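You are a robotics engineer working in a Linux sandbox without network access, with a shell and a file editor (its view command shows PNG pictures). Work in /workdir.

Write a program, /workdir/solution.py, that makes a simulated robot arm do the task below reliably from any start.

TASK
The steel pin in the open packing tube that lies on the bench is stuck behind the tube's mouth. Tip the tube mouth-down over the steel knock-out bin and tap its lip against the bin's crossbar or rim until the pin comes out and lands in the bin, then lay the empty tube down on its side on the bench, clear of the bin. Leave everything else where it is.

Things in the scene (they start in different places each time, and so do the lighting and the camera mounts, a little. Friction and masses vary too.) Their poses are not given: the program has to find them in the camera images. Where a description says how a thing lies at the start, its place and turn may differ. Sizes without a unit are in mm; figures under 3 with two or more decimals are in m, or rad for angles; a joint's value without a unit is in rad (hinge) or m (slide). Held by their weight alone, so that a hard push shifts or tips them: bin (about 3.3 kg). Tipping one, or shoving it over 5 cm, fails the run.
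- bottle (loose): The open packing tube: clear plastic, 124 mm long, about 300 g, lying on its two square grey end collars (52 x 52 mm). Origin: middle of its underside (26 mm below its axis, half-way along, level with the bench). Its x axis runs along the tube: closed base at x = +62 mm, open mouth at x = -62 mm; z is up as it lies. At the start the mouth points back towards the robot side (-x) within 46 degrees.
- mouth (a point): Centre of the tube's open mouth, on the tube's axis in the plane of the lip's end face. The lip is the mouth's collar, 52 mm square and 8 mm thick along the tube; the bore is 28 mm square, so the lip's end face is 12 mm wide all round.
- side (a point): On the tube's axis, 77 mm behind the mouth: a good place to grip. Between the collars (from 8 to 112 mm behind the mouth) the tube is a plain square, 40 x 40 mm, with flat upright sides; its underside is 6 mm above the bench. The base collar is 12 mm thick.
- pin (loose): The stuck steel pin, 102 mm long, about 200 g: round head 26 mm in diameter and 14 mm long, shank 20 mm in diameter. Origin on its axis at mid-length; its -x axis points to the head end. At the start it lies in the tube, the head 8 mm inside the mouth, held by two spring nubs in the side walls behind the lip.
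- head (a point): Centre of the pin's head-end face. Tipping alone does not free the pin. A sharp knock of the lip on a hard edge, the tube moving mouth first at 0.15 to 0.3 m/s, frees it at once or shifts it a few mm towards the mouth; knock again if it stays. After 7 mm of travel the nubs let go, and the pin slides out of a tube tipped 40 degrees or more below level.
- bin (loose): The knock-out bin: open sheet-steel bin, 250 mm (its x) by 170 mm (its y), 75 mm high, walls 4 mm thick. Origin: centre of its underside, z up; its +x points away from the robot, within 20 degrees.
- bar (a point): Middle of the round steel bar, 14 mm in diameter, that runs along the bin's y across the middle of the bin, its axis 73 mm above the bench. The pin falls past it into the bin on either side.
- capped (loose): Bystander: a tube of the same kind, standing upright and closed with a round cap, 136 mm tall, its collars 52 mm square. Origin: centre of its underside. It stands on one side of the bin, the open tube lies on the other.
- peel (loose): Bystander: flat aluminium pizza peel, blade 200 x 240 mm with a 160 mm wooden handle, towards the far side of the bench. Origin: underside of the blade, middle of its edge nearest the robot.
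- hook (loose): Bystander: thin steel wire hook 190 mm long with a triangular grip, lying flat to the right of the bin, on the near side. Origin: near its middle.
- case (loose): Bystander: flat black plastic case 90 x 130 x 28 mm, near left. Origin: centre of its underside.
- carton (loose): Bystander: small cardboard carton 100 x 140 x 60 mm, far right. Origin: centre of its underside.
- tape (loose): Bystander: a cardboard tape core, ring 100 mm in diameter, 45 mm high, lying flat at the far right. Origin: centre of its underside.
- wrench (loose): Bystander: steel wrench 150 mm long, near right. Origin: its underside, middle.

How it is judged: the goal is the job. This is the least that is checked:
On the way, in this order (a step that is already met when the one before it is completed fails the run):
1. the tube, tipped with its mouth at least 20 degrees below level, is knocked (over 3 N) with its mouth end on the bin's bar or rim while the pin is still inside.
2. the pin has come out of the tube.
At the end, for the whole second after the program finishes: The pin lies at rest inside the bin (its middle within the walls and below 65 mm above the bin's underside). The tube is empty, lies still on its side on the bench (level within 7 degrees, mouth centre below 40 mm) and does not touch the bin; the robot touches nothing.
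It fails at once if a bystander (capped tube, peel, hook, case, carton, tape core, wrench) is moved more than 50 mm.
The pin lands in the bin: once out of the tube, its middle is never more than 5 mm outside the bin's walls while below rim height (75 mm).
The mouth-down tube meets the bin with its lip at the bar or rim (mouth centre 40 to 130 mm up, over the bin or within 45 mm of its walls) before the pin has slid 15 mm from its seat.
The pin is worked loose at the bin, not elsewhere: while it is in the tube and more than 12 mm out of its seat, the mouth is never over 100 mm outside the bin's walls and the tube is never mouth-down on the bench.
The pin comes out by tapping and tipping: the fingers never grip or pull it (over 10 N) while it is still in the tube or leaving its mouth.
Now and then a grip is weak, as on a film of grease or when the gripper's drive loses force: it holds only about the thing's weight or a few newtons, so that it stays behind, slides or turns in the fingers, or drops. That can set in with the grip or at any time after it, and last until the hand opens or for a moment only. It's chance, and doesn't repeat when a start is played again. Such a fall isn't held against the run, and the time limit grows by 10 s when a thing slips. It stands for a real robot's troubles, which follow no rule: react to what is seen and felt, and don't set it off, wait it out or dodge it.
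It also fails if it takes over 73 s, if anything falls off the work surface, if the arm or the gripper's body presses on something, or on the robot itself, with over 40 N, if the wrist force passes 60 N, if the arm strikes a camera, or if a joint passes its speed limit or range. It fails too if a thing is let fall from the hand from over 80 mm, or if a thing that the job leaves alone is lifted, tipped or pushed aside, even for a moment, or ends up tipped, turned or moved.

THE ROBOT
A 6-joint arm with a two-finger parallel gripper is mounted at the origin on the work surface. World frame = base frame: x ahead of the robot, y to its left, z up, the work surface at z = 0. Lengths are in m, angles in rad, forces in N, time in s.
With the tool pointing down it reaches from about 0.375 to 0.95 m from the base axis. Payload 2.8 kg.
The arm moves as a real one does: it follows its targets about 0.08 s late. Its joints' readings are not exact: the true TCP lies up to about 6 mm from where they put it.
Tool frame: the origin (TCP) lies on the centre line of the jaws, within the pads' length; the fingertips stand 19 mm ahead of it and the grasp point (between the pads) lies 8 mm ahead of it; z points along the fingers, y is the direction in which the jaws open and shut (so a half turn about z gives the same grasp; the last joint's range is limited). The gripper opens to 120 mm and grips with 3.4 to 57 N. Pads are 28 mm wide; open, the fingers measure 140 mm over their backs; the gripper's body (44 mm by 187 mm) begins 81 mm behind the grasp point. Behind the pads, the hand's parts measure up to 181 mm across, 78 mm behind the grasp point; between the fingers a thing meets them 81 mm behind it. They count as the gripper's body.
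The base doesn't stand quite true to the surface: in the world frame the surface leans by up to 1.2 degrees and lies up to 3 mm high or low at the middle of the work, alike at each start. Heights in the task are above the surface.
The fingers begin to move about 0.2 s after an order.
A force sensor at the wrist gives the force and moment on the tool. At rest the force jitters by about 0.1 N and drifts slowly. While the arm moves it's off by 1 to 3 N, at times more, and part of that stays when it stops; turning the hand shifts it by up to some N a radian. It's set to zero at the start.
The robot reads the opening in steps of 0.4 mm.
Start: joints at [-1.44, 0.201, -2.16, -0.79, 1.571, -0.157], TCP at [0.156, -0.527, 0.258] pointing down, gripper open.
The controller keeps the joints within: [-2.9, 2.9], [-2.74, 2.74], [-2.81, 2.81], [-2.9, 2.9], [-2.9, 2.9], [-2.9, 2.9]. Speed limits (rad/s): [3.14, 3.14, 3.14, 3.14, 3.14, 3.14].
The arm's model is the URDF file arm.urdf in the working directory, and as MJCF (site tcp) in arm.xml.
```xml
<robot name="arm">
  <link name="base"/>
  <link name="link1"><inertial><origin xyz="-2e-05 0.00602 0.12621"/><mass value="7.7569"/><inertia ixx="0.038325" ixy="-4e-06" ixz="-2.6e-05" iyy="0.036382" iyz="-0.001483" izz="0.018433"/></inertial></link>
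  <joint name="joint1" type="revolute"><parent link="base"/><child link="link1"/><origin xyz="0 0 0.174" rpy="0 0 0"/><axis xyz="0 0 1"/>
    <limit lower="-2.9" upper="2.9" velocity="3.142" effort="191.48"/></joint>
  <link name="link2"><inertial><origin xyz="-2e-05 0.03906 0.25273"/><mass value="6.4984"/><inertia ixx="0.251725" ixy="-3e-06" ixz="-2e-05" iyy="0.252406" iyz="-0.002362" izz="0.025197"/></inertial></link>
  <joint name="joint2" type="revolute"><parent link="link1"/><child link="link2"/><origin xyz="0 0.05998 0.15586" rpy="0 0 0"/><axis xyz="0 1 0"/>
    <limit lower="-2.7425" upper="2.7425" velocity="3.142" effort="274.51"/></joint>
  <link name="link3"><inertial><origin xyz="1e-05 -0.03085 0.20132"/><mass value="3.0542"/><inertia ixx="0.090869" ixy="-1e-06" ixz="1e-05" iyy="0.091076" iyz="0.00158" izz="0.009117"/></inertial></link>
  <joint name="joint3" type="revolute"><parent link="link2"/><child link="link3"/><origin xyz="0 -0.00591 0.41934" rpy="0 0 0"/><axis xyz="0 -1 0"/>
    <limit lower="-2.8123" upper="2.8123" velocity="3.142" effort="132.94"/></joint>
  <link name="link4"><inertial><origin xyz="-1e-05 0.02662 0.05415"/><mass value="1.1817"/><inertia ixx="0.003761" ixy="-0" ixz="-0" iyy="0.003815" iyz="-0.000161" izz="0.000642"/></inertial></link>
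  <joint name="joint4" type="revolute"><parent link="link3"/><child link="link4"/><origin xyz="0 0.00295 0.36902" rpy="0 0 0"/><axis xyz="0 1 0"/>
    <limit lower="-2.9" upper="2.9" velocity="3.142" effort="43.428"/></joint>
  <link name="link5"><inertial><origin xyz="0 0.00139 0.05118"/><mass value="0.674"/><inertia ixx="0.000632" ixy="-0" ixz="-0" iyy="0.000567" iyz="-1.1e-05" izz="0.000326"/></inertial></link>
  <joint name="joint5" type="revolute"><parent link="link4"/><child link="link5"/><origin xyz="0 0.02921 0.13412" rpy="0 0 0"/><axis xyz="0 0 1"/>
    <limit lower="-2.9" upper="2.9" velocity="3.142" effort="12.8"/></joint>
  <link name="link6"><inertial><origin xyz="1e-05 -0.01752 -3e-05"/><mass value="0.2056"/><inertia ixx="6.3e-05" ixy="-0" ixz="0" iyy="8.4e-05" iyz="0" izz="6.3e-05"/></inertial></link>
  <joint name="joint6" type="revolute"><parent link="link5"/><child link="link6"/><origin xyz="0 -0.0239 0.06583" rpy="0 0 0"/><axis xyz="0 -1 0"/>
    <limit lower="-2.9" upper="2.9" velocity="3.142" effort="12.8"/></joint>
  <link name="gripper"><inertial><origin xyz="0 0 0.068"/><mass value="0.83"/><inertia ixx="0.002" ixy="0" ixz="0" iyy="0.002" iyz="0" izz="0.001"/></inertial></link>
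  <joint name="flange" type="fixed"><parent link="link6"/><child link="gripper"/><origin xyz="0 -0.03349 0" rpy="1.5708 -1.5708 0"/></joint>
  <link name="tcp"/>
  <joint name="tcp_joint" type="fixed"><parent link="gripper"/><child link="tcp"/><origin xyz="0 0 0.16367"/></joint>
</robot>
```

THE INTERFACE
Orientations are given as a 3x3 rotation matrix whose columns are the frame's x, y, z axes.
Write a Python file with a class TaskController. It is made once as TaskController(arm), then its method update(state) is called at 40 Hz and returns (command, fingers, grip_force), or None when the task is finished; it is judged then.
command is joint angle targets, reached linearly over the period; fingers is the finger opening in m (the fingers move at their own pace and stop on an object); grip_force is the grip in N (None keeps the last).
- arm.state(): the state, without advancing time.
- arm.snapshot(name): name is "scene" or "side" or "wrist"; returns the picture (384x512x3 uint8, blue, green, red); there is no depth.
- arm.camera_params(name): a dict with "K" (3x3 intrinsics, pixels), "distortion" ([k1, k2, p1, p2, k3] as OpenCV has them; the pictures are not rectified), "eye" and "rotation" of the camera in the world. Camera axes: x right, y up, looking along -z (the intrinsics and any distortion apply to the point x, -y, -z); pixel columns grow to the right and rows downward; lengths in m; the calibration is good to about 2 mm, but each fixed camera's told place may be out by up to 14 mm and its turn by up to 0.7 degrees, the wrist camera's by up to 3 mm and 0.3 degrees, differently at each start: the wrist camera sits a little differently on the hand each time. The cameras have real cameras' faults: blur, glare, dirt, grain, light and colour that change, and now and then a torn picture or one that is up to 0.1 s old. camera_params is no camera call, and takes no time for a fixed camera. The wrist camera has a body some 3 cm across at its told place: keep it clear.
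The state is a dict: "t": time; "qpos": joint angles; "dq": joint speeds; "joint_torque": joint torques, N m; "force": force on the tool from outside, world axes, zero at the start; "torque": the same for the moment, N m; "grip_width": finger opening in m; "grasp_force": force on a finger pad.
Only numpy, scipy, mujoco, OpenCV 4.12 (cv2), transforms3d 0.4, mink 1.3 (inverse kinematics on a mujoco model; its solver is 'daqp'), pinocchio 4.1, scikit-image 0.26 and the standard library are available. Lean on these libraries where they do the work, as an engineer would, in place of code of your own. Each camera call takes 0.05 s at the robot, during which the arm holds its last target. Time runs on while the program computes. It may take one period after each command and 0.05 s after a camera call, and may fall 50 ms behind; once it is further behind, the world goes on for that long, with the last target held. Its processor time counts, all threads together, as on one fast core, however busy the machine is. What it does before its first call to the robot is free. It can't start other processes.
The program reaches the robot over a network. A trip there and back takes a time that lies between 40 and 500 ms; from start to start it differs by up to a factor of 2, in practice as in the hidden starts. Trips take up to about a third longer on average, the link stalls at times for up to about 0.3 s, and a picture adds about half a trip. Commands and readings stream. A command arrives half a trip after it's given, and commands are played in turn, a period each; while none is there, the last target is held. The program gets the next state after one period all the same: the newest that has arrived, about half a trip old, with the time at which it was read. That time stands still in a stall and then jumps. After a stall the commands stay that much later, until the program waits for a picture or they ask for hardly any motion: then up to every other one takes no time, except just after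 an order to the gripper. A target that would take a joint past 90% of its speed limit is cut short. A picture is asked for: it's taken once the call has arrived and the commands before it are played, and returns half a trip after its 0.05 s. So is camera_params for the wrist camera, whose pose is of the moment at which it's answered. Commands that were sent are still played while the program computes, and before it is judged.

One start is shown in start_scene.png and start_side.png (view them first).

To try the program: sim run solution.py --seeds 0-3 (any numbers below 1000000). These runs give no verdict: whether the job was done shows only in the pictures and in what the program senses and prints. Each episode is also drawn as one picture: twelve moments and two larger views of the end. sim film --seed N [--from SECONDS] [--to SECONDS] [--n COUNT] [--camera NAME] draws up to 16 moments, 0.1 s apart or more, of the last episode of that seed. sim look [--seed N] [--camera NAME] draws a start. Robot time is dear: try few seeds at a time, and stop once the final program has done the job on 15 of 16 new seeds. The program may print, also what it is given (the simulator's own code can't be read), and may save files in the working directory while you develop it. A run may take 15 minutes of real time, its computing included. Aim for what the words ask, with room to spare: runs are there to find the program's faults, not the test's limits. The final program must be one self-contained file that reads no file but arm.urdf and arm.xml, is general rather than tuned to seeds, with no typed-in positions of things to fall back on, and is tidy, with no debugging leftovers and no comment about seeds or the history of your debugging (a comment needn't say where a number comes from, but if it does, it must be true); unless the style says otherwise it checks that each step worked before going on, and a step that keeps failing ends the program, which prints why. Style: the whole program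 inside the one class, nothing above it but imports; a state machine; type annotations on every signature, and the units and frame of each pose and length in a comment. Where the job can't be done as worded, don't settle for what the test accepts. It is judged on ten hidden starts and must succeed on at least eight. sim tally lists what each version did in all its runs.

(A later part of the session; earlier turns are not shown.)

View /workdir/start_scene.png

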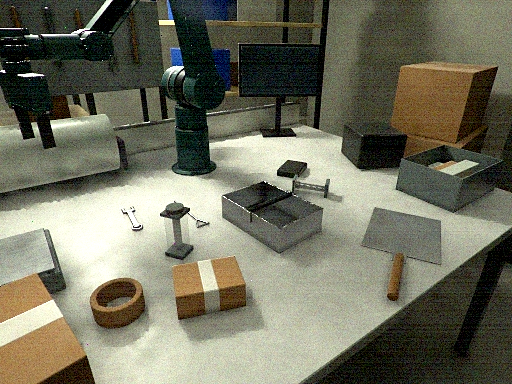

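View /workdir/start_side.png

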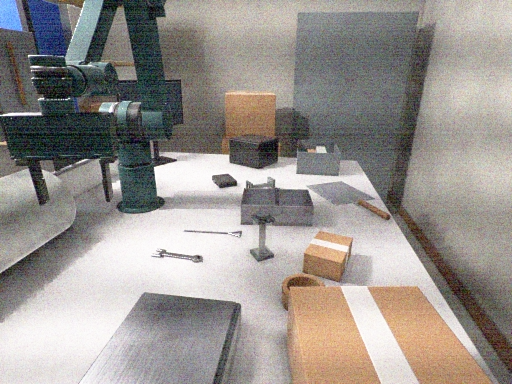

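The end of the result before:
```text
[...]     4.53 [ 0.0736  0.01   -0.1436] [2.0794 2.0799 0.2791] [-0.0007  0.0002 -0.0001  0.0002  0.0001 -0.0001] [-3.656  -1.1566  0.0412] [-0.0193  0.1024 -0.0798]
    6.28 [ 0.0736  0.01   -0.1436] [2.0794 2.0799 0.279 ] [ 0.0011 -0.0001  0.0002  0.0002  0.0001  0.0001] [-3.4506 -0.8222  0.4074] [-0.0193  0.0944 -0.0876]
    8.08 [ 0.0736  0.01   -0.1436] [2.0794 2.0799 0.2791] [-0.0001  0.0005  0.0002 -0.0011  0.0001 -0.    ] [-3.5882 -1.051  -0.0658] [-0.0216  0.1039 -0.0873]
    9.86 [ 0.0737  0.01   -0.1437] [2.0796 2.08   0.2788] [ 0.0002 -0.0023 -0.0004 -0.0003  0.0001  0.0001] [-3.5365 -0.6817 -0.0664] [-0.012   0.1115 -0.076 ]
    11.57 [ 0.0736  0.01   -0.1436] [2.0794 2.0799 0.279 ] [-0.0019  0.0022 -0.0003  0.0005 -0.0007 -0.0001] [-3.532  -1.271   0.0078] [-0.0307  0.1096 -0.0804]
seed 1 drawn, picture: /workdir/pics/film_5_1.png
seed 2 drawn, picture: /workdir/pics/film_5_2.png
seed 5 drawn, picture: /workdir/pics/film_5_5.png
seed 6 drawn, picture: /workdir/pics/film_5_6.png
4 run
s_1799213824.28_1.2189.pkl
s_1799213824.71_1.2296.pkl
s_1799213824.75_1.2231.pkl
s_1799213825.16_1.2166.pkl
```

```bash
cd /workdir; python -c "
import cv2,numpy as np,pickle,glob
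for k,f in enumerate(sorted(glob.glob('data/s_*'))):
    r,l=pickle.load(open(f,'rb'))
    im=[x['im'] for x in r[2:]]
    print(f,r[2]['cp']['K'],r[2]['cp']['distortion'])
    cv2.imwrite(f'm{k}.png',np.vstack([np.hstack(im[:3]),np.hstack(im[3:6])]))
"
```

View /workdir/m0.png

View /workdir/m1.png

View /workdir/m2.png

View /workdir/m3.png

```text
data/s_1799213824.28_1.2189.pkl [[272.152   0.    255.5  ]
 [  0.    271.784 191.5  ]
 [  0.      0.      1.   ]] [-0.19051  0.02     0.       0.       0.     ]
data/s_1799213824.71_1.2296.pkl [[272.152   0.    255.5  ]
 [  0.    271.784 191.5  ]
 [  0.      0.      1.   ]] [-0.19051  0.02     0.       0.       0.     ]
data/s_1799213824.75_1.2231.pkl [[272.152   0.    255.5  ]
 [  0.    271.784 191.5  ]
 [  0.      0.      1.   ]] [-0.19051  0.02     0.       0.       0.     ]
data/s_1799213825.16_1.2166.pkl [[272.152   0.    255.5  ]
 [  0.    271.784 191.5  ]
 [  0.      0.      1.   ]] [-0.19051  0.02     0.       0.       0.     ]
```

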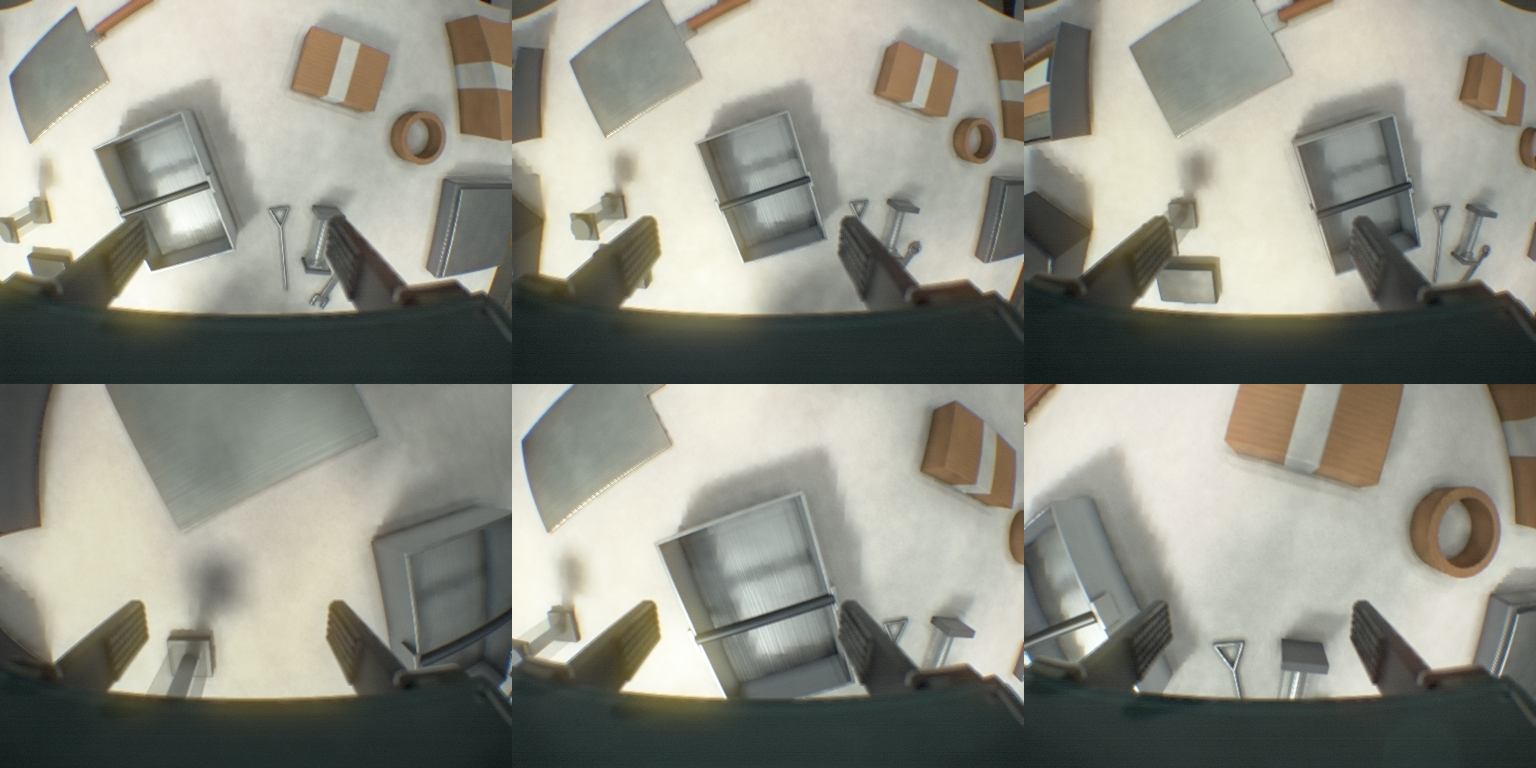

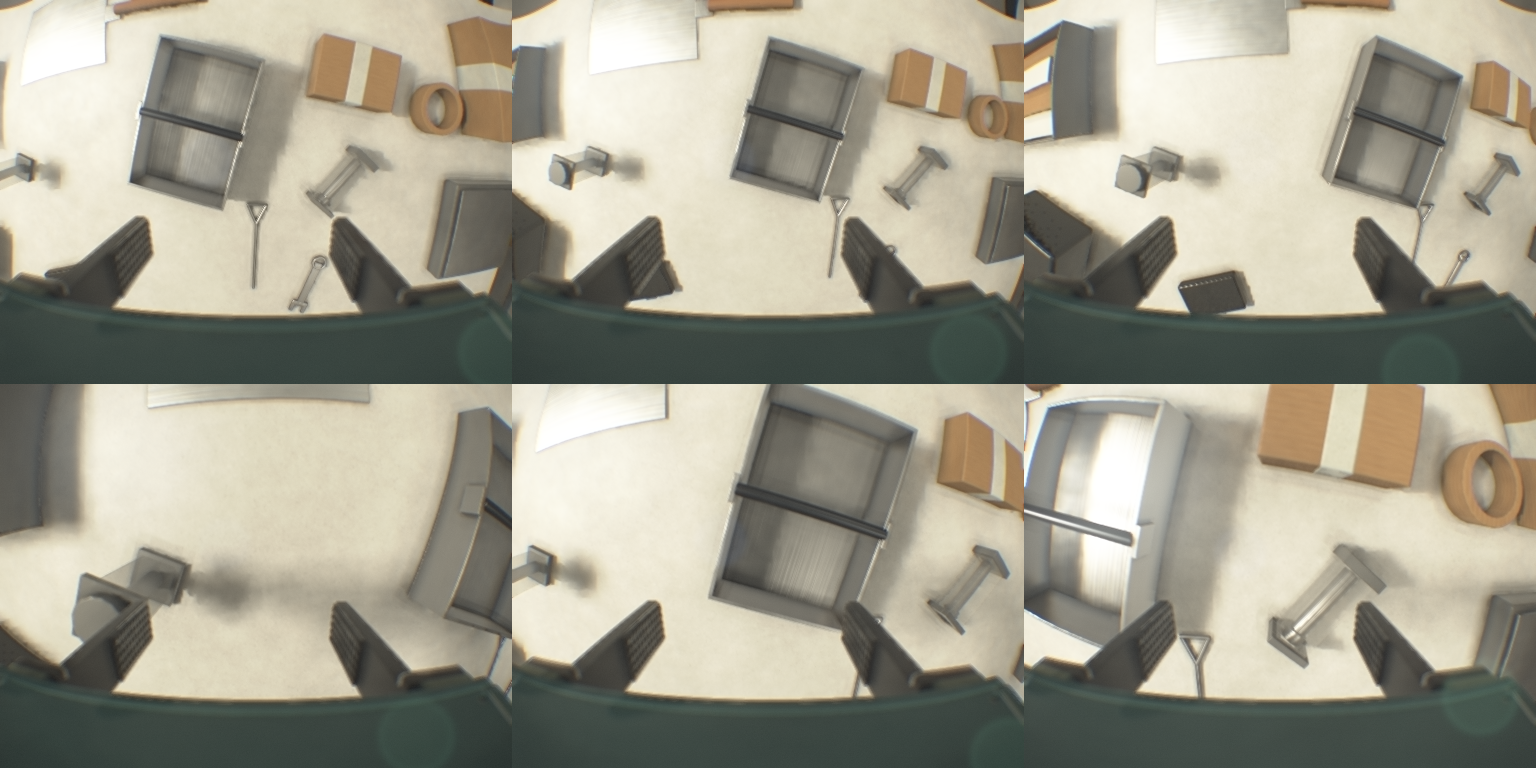

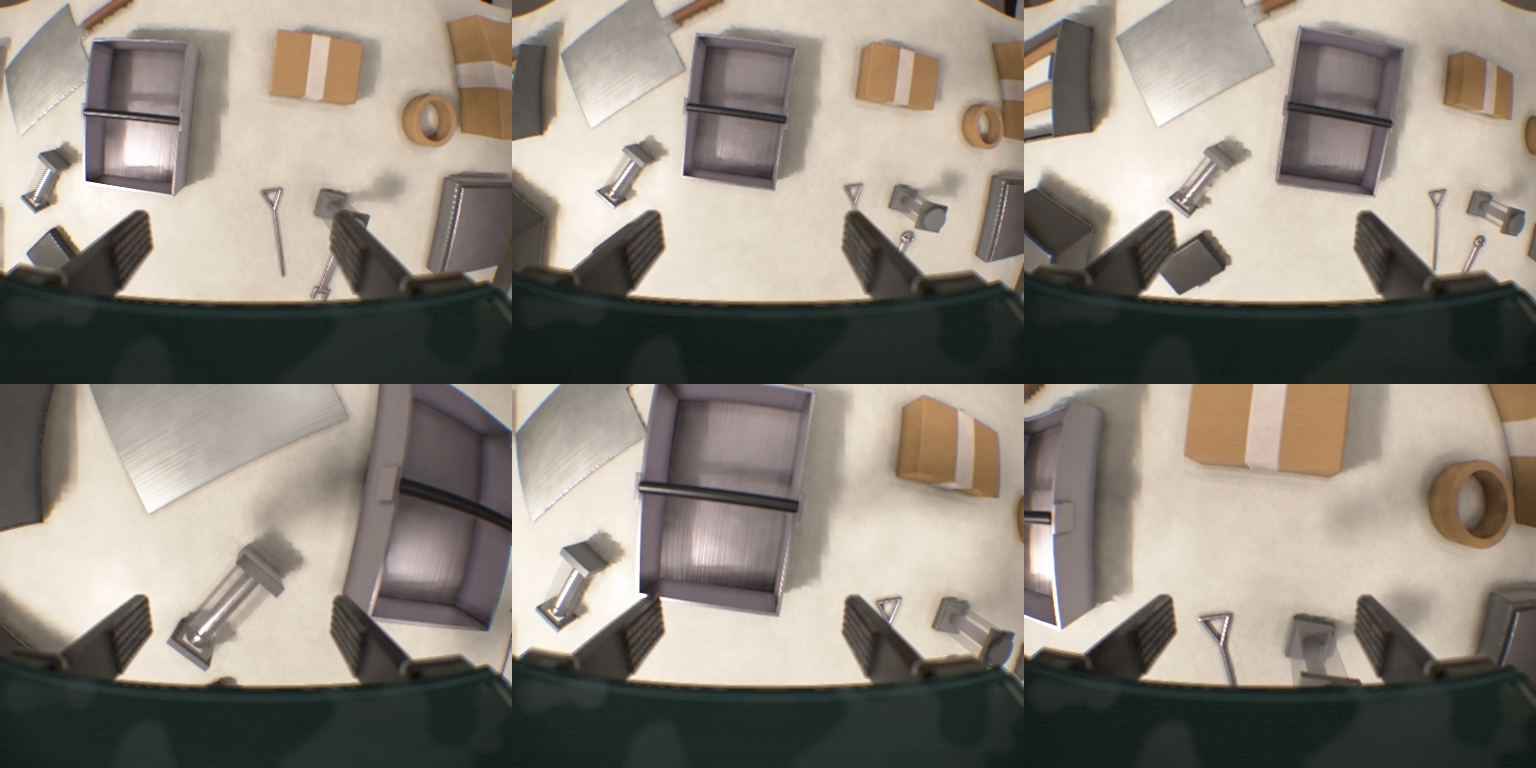

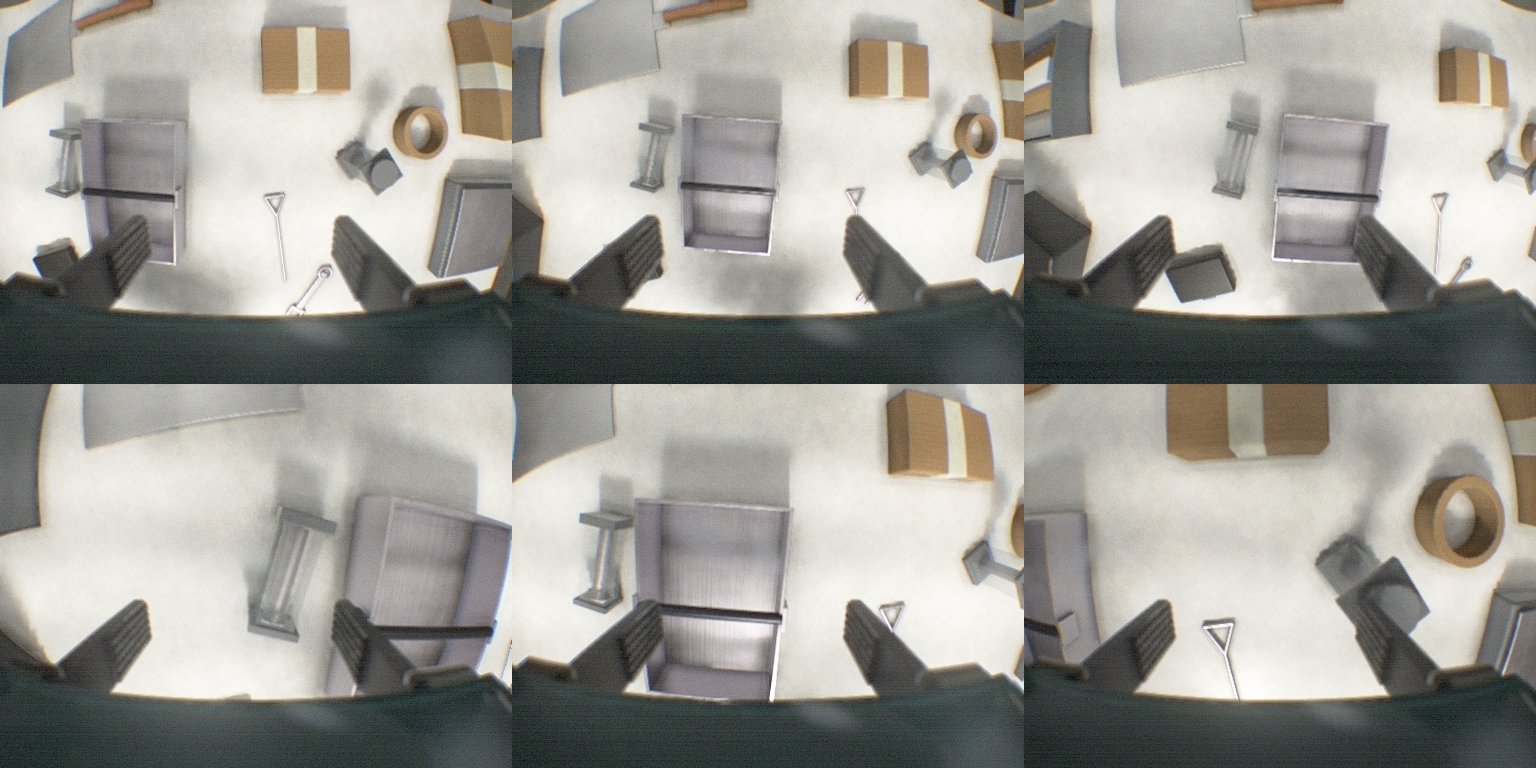

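```bash
cd /workdir; cat > dev/vis.py <<'E'
import numpy as np, cv2, itertools
from scipy.spatial.transform import Rotation
class V:
    F=272.;SIZE=(704,448);C=(352.,250.)
    TUBE=np.array([[-.062,-.026,-.026,-.054,.026,.026],[.050,-.026,-.026,.062,.026,.026]])
    BIN=np.array([[-.125,-.085,0,-.121,.085,.075],[.121,-.085,0,.125,.085,.075],[-.125,-.085,0,.125,-.081,.075],[-.125,.081,0,.125,.085,.075]])
    def setup(s,cp):
        s.K=np.array([[s.F,0,s.C[0]],[0,s.F,s.C[1]],[0,0,1]])
        s.maps=cv2.initUndistortRectifyMap(cp['K'],cp['distortion'],None,s.K,s.SIZE,cv2.CV_32FC1)
        s.models={'tube':s.tube_model(),'bin':s.bin_model()}
    @staticmethod
    def pose(p,R):
        T=np.eye(4);T[:3,:3]=R;T[:3,3]=p;return T
    @staticmethod
    def apply(T,P): return P@T[:3,:3].T+T[:3,3]
    @staticmethod
    def corners(b): return np.array(list(itertools.product(*zip(b[:3],b[3:]))))
    def box_edges(s,b):
        c=s.corners(b); return [(c[i],c[j]) for i in range(8) for j in range(i) if i^j in (1,2,4)]
    def sample(s,edges,step):
        P=[];D=[];Rr=[]
        for a,b,r in edges:
            a=np.array(a);b=np.array(b);L=np.linalg.norm(b-a);n=max(1,round(L/step))
            for u in (np.arange(n)+.5)/n: P.append(a+u*(b-a));D.append((b-a)/L);Rr.append(r)
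        return np.array(P),np.array(D),np.array(Rr)
    def tube_model(s):
        e=[(a,b,0) for box in s.TUBE for a,b in s.box_edges(box)]
        e+=[((-.05,y,z),(.046,y,z),0) for y in(-.02,.02) for z in(-.02,.02)]
        return s.sample(e,.006)+(s.TUBE,)
    def bin_model(s):
        e=[(a,b,0) for box in ([-.125,-.085,0,.125,.085,.075],[-.121,-.081,.004,.121,.081,.075]) for a,b in s.box_edges(np.array(box))]
        P,D,R=s.sample(e,.016); b=s.sample([((0,-.078,.073),(0,.078,.073),r) for r in(-.007,.007)],.005)
        return np.vstack([P,b[0]]),np.vstack([D,b[1]]),np.r_[R,b[2]],s.BIN
    def view(s,im,tool,mount,w):
        g=cv2.remap(cv2.cvtColor(im,cv2.COLOR_BGR2GRAY).astype(np.float32),*s.maps,cv2.INTER_LINEAR,borderMode=cv2.BORDER_REPLICATE)
        g=np.log(cv2.GaussianBlur(g,(0,0),.8)+20)
        mx,my=s.maps
        ok=((mx>2)&(mx<509)&(my>2)&(my<381)).astype(np.uint8)
        inv=np.linalg.inv(mount)
        boxes=[[-.015,w/2-.001,-.07,.015,w/2+.012,.02],[-.015,-w/2-.012,-.07,.015,-w/2+.001,.02],[-.024,-.095,-.12,.024,.095,-.071]]
        for b in boxes:
            c=s.apply(inv,s.corners(np.array(b))); uv=c[:,:2]/c[:,2:]*s.F+s.C
            cv2.fillConvexPoly(ok,cv2.convexHull(uv.astype(np.int32)),0)
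        ok=cv2.erode(ok,np.ones((7,7),np.uint8))
        cam=tool@mount
        return dict(g=g,ok=ok,cam=cam,inv=np.linalg.inv(cam),im=cv2.remap(im,*s.maps,cv2.INTER_LINEAR))
    def project(s,v,P):
        c=s.apply(v['inv'],P); return c[...,:2]/np.maximum(c[...,2:],.01)*s.F+s.C
    @staticmethod
    def pick(img,uv,interp=cv2.INTER_LINEAR):
        uv=uv.astype(np.float32); return cv2.remap(img,uv[...,0],uv[...,1],interp)
    @staticmethod
    def hidden(P,eye,boxes):
        d=(eye-P)[:,None]; d=np.where(abs(d)<1e-9,1e-9,d)
        a=(boxes[:,:3]+2e-4-P[:,None])/d; b=(boxes[:,3:]-2e-4-P[:,None])/d
        return (np.maximum(np.minimum(a,b).max(2),0)<np.maximum(a,b).min(2)).any(1)
    def outline(s,v,name,T):
        P,D,R,boxes=s.models[name]
        eye=s.apply(np.linalg.inv(T),v['cam'][:3,3])
        side=np.cross(D,eye-P); side/=np.linalg.norm(side,axis=1,keepdims=True)
        P=P+R[:,None]*side
        keep=~s.hidden(P,eye,boxes)
        W=s.apply(T,P[keep]); uv=s.project(v,W); t=s.project(v,W+1e-3*D[keep]@T[:3,:3].T)-uv
        n=np.c_[t[:,1],-t[:,0]]; n/=np.linalg.norm(n,axis=1,keepdims=True)+1e-9
        ok=s.pick(v['ok'],uv[None],cv2.INTER_NEAREST)[0]>0
        return W[ok],uv[ok],n[ok]
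    def fit(s,views,name,T0,sigma,reach=(8,6,4,3,2,2)):
        T=T0.copy(); prior=np.diag(1/np.array(sigma)**2)
        for r in reach:
            J=[];E=[];Wt=[];S=[]
            for v in views:
                W,uv,n=s.outline(v,name,T)
                if len(W)<5: continue
                k=np.arange(-r-1,r+1.1,.5)
                prof=s.pick(v['g'],uv[:,None]+k[None,:,None]*n[:,None])
                tt=np.c_[-n[:,1],n[:,0]][:,None]*1.5
                for sg in(-1,1): prof+=s.pick(v['g'],uv[:,None]+k[None,:,None]*n[:,None]+sg*tt)
                gr=abs(prof[:,2:]-prof[:,:-2])/3; k=k[1:-1]
                peak=(gr[:,1:-1]>=gr[:,2:])&(gr[:,1:-1]>gr[:,:-2]); k=k[1:-1]
                st=gr[:,1:-1]*peak; st=st/(st+.04)
                val=st*np.exp(-.5*(k/(.7*r))**2); i=val.argmax(1); j=np.arange(len(i))
                a,b,c=gr[j,i],gr[j,i+1],gr[j,i+2]
                off=k[i]+.25*np.clip((a-c)/np.minimum(a-2*b+c,-1e-6),-1,1)
                cc=s.apply(v['inv'],W)
                gc=np.c_[n,-(n*cc[:,:2]).sum(1)/cc[:,2]]*(s.F/cc[:,2:])
                gw=gc@v['inv'][:3,:3]
                gm=gw@T0[:3,:3]; arm=(W-T[:3,3])@T0[:3,:3]
                J.append(np.c_[gm,np.cross(arm,gm)]);E.append(off);Wt.append(st[j,i])
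            if not J: return T,0.
            J=np.vstack(J);E=np.concatenate(E);Wt=np.concatenate(Wt)
            x0=np.r_[T0[:3,:3].T@(T[:3,3]-T0[:3,3]),Rotation.from_matrix(T0[:3,:3].T@T[:3,:3]).as_rotvec()]
            dx=np.zeros(6)
            for _ in range(4):
                w=Wt/(1+((E-J@dx)/(.4*r))**2)/4
                dx=np.linalg.solve(J.T@(J*w[:,None])+prior,J.T@(w*E)-prior@x0)
            x=x0+dx; T=T0@s.pose(x[:3],Rotation.from_rotvec(x[3:]).as_matrix())
        return T,float(np.mean(Wt*np.exp(-.5*((E-J@dx)/.9)**2)))
    CELL=.003;X0=.28;Y0=-.54;NX=230;NY=360
    def top(s,views,z):
        gy,gx=np.mgrid[:s.NY,:s.NX]; P=np.dstack([s.X0+gx*s.CELL,s.Y0+gy*s.CELL,np.full(gx.shape,z)])
        out=[]
        for v in views:
            uv=s.project(v,P); out.append((s.pick(v['g'],uv),s.pick(v['ok'],uv,cv2.INTER_NEAREST).astype(np.float32)))
        return out
    def candidates(s,views,layers,yaws,count):
        score=np.zeros((len(yaws),s.NY,s.NX),np.float32)
        for z,segs in layers:
            acc=np.zeros((2,s.NY,s.NX),np.float32);cnt=np.zeros((s.NY,s.NX),np.float32)
            for g,ok in s.top(views,z):
                gx=cv2.Sobel(g,-1,1,0)/8;gy=cv2.Sobel(g,-1,0,1)/8;m=gx*gx+gy*gy+.03**2
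                acc+=np.array([gx*gx-gy*gy,2*gx*gy])/m*ok;cnt+=ok
            acc/=np.maximum(cnt,1.5)
            P,D,_=s.sample([((*a,0),(*b,0),0) for a,b in segs],s.CELL/2)
            h=int(np.linalg.norm(P,axis=1).max()/s.CELL)+2
            for i,yaw in enumerate(yaws):
                R=Rotation.from_euler('z',yaw).as_matrix();p=np.rint(P@R.T/s.CELL).astype(int)+h;d=D@R.T
                for ch,val in enumerate([d[:,1]**2-d[:,0]**2,-2*d[:,0]*d[:,1]]):
                    k=np.zeros((2*h+1,2*h+1),np.float32);np.add.at(k,(p[:,1],p[:,0]),val/len(P))
                    score[i]+=cv2.filter2D(acc[ch],-1,k,borderType=cv2.BORDER_CONSTANT)/len(layers)
        best=score.max(0);arg=score.argmax(0);out=[]
        for _ in range(count):
            r,c=np.unravel_index(best.argmax(),best.shape)
            out.append((s.X0+c*s.CELL,s.Y0+r*s.CELL,yaws[arg[r,c]],best[r,c])); cv2.circle(best,(int(c),int(r)),5,-1,-1)
        return out
    @staticmethod
    def rect(x0,x1,y): return [((x0,-y),(x1,-y)),((x0,y),(x1,y)),((x0,-y),(x0,y)),((x1,-y),(x1,y))]
    def draw(s,v,items):
        im=cv2.resize(v['im'],None,fx=2,fy=2,interpolation=cv2.INTER_CUBIC)
        cs,_=cv2.findContours(cv2.resize(v['ok'],None,fx=2,fy=2),cv2.RETR_LIST,cv2.CHAIN_APPROX_SIMPLE);cv2.drawContours(im,cs,-1,(255,0,0))
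        for name,T in items:
            for p in s.outline(v,name,T)[1]: cv2.circle(im,tuple(np.rint(p*2+.5).astype(int)),1,(0,0,255) if name=='tube' else (0,255,0),-1)
        return im
if __name__=='__main__':
    import pickle,glob,time
    np.set_printoptions(precision=4,suppress=True,linewidth=150)
    def sh(T): return np.r_[T[:3,3],Rotation.from_matrix(T[:3,:3]).as_euler('xyz',degrees=True)]
    for k,f in enumerate(sorted(glob.glob('data/s_*'))):
        r,l=pickle.load(open(f,'rb'));r=r[2:];s=V();s.setup(r[0]['cp'])
        cp=r[0]['cp'];mount=np.linalg.inv(r[0]['T'])@s.pose(cp['eye'],cp['rotation']@np.diag([1,-1,-1]))
        vs=[s.view(x['im'],x['T'],mount,.12) for x in r];t=time.process_time()
        c=s.candidates(vs[:3],[(.075,s.rect(-.123,.123,.083)+s.rect(-.007,.007,.08))],np.radians(np.arange(-24,25,3)),3);print(np.array(c))
        fs=[s.fit(vs[:3],'bin',s.pose((x,y,0),Rotation.from_euler('z',a).as_matrix()),[.02,.02,.008,.02,.02,.1]) for x,y,a,_ in c]
        for T,q in fs: print('bin',sh(T),q)
        B=max(fs,key=lambda x:x[1])[0]
        B2,q=s.fit(vs[4:5],'bin',B,[.02,.02,.008,.02,.02,.1],(4,3,2,2));print('close',sh(B2),q,time.process_time()-t)
        col=s.rect(-.062,-.054,.026)+s.rect(.05,.062,.026)
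        c=s.candidates(vs[:3],[(.052,col),(.026,col+s.rect(-.054,.05,.012)[:2]*2)],np.radians(np.arange(-54,55,6)),8);print(np.array(c))
        fs=[s.fit(vs[:3],'tube',s.pose((x,y,.026),Rotation.from_euler('z',a).as_matrix()),[.02,.02,.005,.015,.015,.2],(4,3,2,2)) for x,y,a,_ in c]
        for T,q in fs: print('tube',sh(T),q)
        T=max(fs,key=lambda x:x[1])[0]; v=vs[3] if T[1,3]>0 else vs[5]
        T2,q=s.fit([v],'tube',T,[.02,.02,.005,.015,.015,.2]);print('close',sh(T2),q,time.process_time()-t)
        cv2.imwrite(f'm{k}.png',np.vstack([s.draw(vs[1],[('bin',B),('tube',T)])[100:],s.draw(v,[('bin',B),('tube',T2)])[200:]]))
E
OMP_NUM_THREADS=1 python dev/vis.py
```

```text
[[ 0.493  -0.003   0.3142  0.745 ]
 [ 0.499  -0.018   0.3142  0.4947]
 [ 0.505  -0.033   0.3142  0.4458]]
bin [ 0.492  -0.0008 -0.0019  0.9323 -0.4141 18.5185] 0.4818454215388587
bin [ 0.4946 -0.0088 -0.0014  2.1836 -0.3215 17.6468] 0.35754668622282854
bin [ 0.5033 -0.0354 -0.0012  0.2141 -0.0302 18.5284] 0.3294423945003285
close [ 0.4921 -0.0026  0.0015  0.7242 -0.5041 18.4422] 0.5366545958181168 0.15711508000000002
[[ 0.397  -0.279  -0.2094  0.376 ]
 [ 0.703  -0.318  -0.2094  0.3189]
 [ 0.526   0.078   0.3142  0.3156]
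 [ 0.532   0.06    0.3142  0.309 ]
 [ 0.67    0.516   0.      0.2846]
 [ 0.424   0.306   0.      0.2649]
 [ 0.538   0.042   0.3142  0.2627]
 [ 0.562  -0.042   0.3142  0.2578]]
tube [  0.3963  -0.2834   0.0213   0.2254   0.023  -10.2734] 0.3183823183071286
tube [ 0.7045 -0.3169  0.0238 -0.0522 -0.1561 -9.2789] 0.13306044300904216
tube [ 0.5282  0.0752  0.0315  0.0544 -0.0122 17.269 ] 0.28094241703378225
tube [ 0.5326  0.0592  0.0231  0.0193 -0.1972 17.5477] 0.20883762728309682
tube [0.6722 0.5117 0.0266 0.2019 0.0127 0.1928] 0.131125787786274
tube [ 0.4211  0.3063  0.0259 -0.0197  0.0633  0.9162] 0.11836510957797268
tube [ 0.5394  0.037   0.0281 -0.1     0.0724 17.2061] 0.18972004679082943
tube [ 0.5619 -0.0447  0.0276 -0.2048 -0.0247 15.803 ] 0.20390915593073528
close [ 0.3918 -0.2901  0.0208  0.1862  0.0206 -7.3704] 0.6549406841709123 0.585487495
[[ 0.616  -0.057  -0.2618  0.766 ]
 [ 0.631  -0.06   -0.2618  0.4933]
 [ 0.505  -0.024  -0.3142  0.4721]]
bin [  0.6163  -0.0547  -0.0043   0.8605   0.951  -16.1334] 0.4383143740105304
bin [  0.631   -0.0591  -0.0039   0.8043  -0.1403 -16.0484] 0.3303473951580137
bin [  0.5037  -0.0226  -0.0033   0.5753   0.4301 -16.1816] 0.31831448797704104
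close [  0.6155  -0.0563  -0.0001   0.6488   0.4325 -16.3048] 0.484246726323166 0.15612658000000001
[[ 0.514  -0.312  -0.733   0.4107]
 [ 0.565  -0.033  -0.3142  0.3898]
 [ 0.571  -0.012  -0.3142  0.3871]
 [ 0.547  -0.099  -0.3142  0.3574]
 [ 0.703  -0.345  -0.1047  0.3463]
 [ 0.553  -0.078  -0.3142  0.3393]
 [ 0.559  -0.057  -0.3142  0.3242]
 [ 0.577   0.003  -0.3142  0.3215]]
tube [  0.5113  -0.318    0.0179   0.0845  -0.2008 -40.0001] 0.3460572127113977
tube [  0.5647  -0.036    0.0295   0.027   -0.3889 -16.757 ] 0.2382449510768427
tube [  0.5713  -0.0125   0.0293  -0.0203  -0.3426 -16.6497] 0.22866211818012627
tube [  0.5479  -0.0974   0.0228   0.5097  -0.6242 -15.5339] 0.2986341540356271
tube [ 0.7039 -0.3432  0.0214  0.0597 -0.2605 -9.134 ] 0.1835392635408265
tube [  0.5518  -0.0809   0.0263  -0.0583  -0.2329 -17.8426] 0.24384681305490913
tube [  0.5582  -0.0585   0.0303   0.0351  -0.3734 -16.9746] 0.24018834841876271
tube [  0.5762   0.0011   0.0278  -0.0514  -0.6624 -17.9558] 0.2780862385609571
close [  0.5133  -0.3168   0.0243   0.4199  -0.1155 -40.9572] 0.41686354613966614 0.6024483119999999
[[ 0.634   0.045  -0.1571  0.7225]
 [ 0.649   0.042  -0.1571  0.5418]
 [ 0.631   0.027  -0.1571  0.5206]]
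bin [ 0.6333  0.046  -0.0026  0.701   0.1572 -8.3077] 0.45443297792885573
bin [ 0.6489  0.0436 -0.0016  0.3369 -1.1036 -8.4648] 0.33924386126336725
bin [ 0.6305  0.0308 -0.0051  0.6757  0.4613 -8.5067] 0.318685182533854
close [ 0.6323  0.0445  0.0003  0.5897 -0.0595 -8.5588] 0.5310843991667467 0.159550391
[[ 0.703   0.084  -0.2094  0.4891]
 [ 0.706   0.102  -0.2094  0.4455]
 [ 0.586   0.099  -0.2094  0.3975]
 [ 0.7     0.069  -0.2094  0.389 ]
 [ 0.514   0.282  -0.733   0.3844]
 [ 0.583   0.078  -0.2094  0.3742]
 [ 0.709  -0.273  -0.1047  0.3561]
 [ 0.583   0.12   -0.1047  0.3448]]
tube [  0.703    0.0852   0.0271   0.0694  -0.0258 -13.9898] 0.24966843909188619
tube [ 0.7046  0.098   0.0308 -0.3426  0.0388 -9.5846] 0.27643091615473814
tube [  0.5863   0.1018   0.0192   0.0517   0.2254 -11.6031] 0.32453457406649255
tube [  0.6994   0.0696   0.0322   0.0233   0.0303 -11.2051] 0.24222437074574454
tube [  0.5159   0.2833   0.0284  -0.0543   0.2201 -41.7245] 0.4468814612049157
tube [  0.582    0.0762   0.0202  -0.2901   0.1304 -10.6499] 0.3092132605403934
tube [ 0.7116 -0.2727  0.0209 -0.2953 -0.0834 -6.7455] 0.16744265139070083
tube [ 0.5839  0.1184  0.0296 -0.0994  0.1143 -9.2475] 0.29389716995944676
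close [  0.5139   0.2839   0.0303   0.061    0.7914 -41.5574] 0.5087383473591727 0.5981683600000003
[[ 0.502   0.063  -0.1047  0.69  ]
 [ 0.502   0.045  -0.0524  0.4335]
 [ 0.505   0.078  -0.0524  0.4269]]
bin [ 0.5014  0.0617  0.0023  0.2572 -0.1339 -4.4867] 0.46626926069648683
bin [ 0.5002  0.0476  0.0006  0.4374 -0.3274 -4.695 ] 0.36807828690902705
bin [ 0.5016  0.0654  0.0014 -0.2086 -0.2685 -4.4655] 0.44669029085831014
close [ 0.5008  0.064   0.0037  0.558   0.1294 -5.0185] 0.4916331589499681 0.15588929999999968
[[ 0.553   0.216  -0.2094  0.3668]
 [ 0.556   0.231  -0.1047  0.309 ]
 [ 0.427   0.135   0.      0.3026]
 [ 0.553   0.003   0.      0.2974]
 [ 0.724  -0.255   0.1047  0.2962]
 [ 0.55    0.201  -0.3142  0.2935]
 [ 0.562   0.12    0.      0.2934]
 [ 0.724  -0.174   0.1047  0.2867]]
tube [  0.5554   0.2182   0.0274  -0.1769   0.1846 -14.5546] 0.37433788678656693
tube [ 0.5571  0.226   0.0311 -0.012   0.3162 -7.7471] 0.26431187146657426
tube [ 0.4305  0.1317  0.0286 -0.2434  0.0798  1.2582] 0.2709583411459854
tube [ 0.5543  0.0023  0.0326  0.0081  0.069  -1.8886] 0.24177977290123
tube [ 0.7261 -0.2533  0.0227 -0.1879 -0.1898  1.9676] 0.16995351487311772
tube [  0.5495   0.2019   0.0245   0.0977   0.0243 -20.1609] 0.18863421294538366
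tube [ 0.5634  0.117   0.034  -0.2016 -0.1564 -2.0623] 0.2456013904378421
tube [ 0.7241 -0.1744  0.0231  0.075  -0.0199  5.2489] 0.12157868069364003
close [  0.5543   0.2173   0.0283   0.0781   0.2836 -15.964 ] 0.35281133363132117 0.6119871450000001
```

View /workdir/m1.png

View /workdir/m3.png

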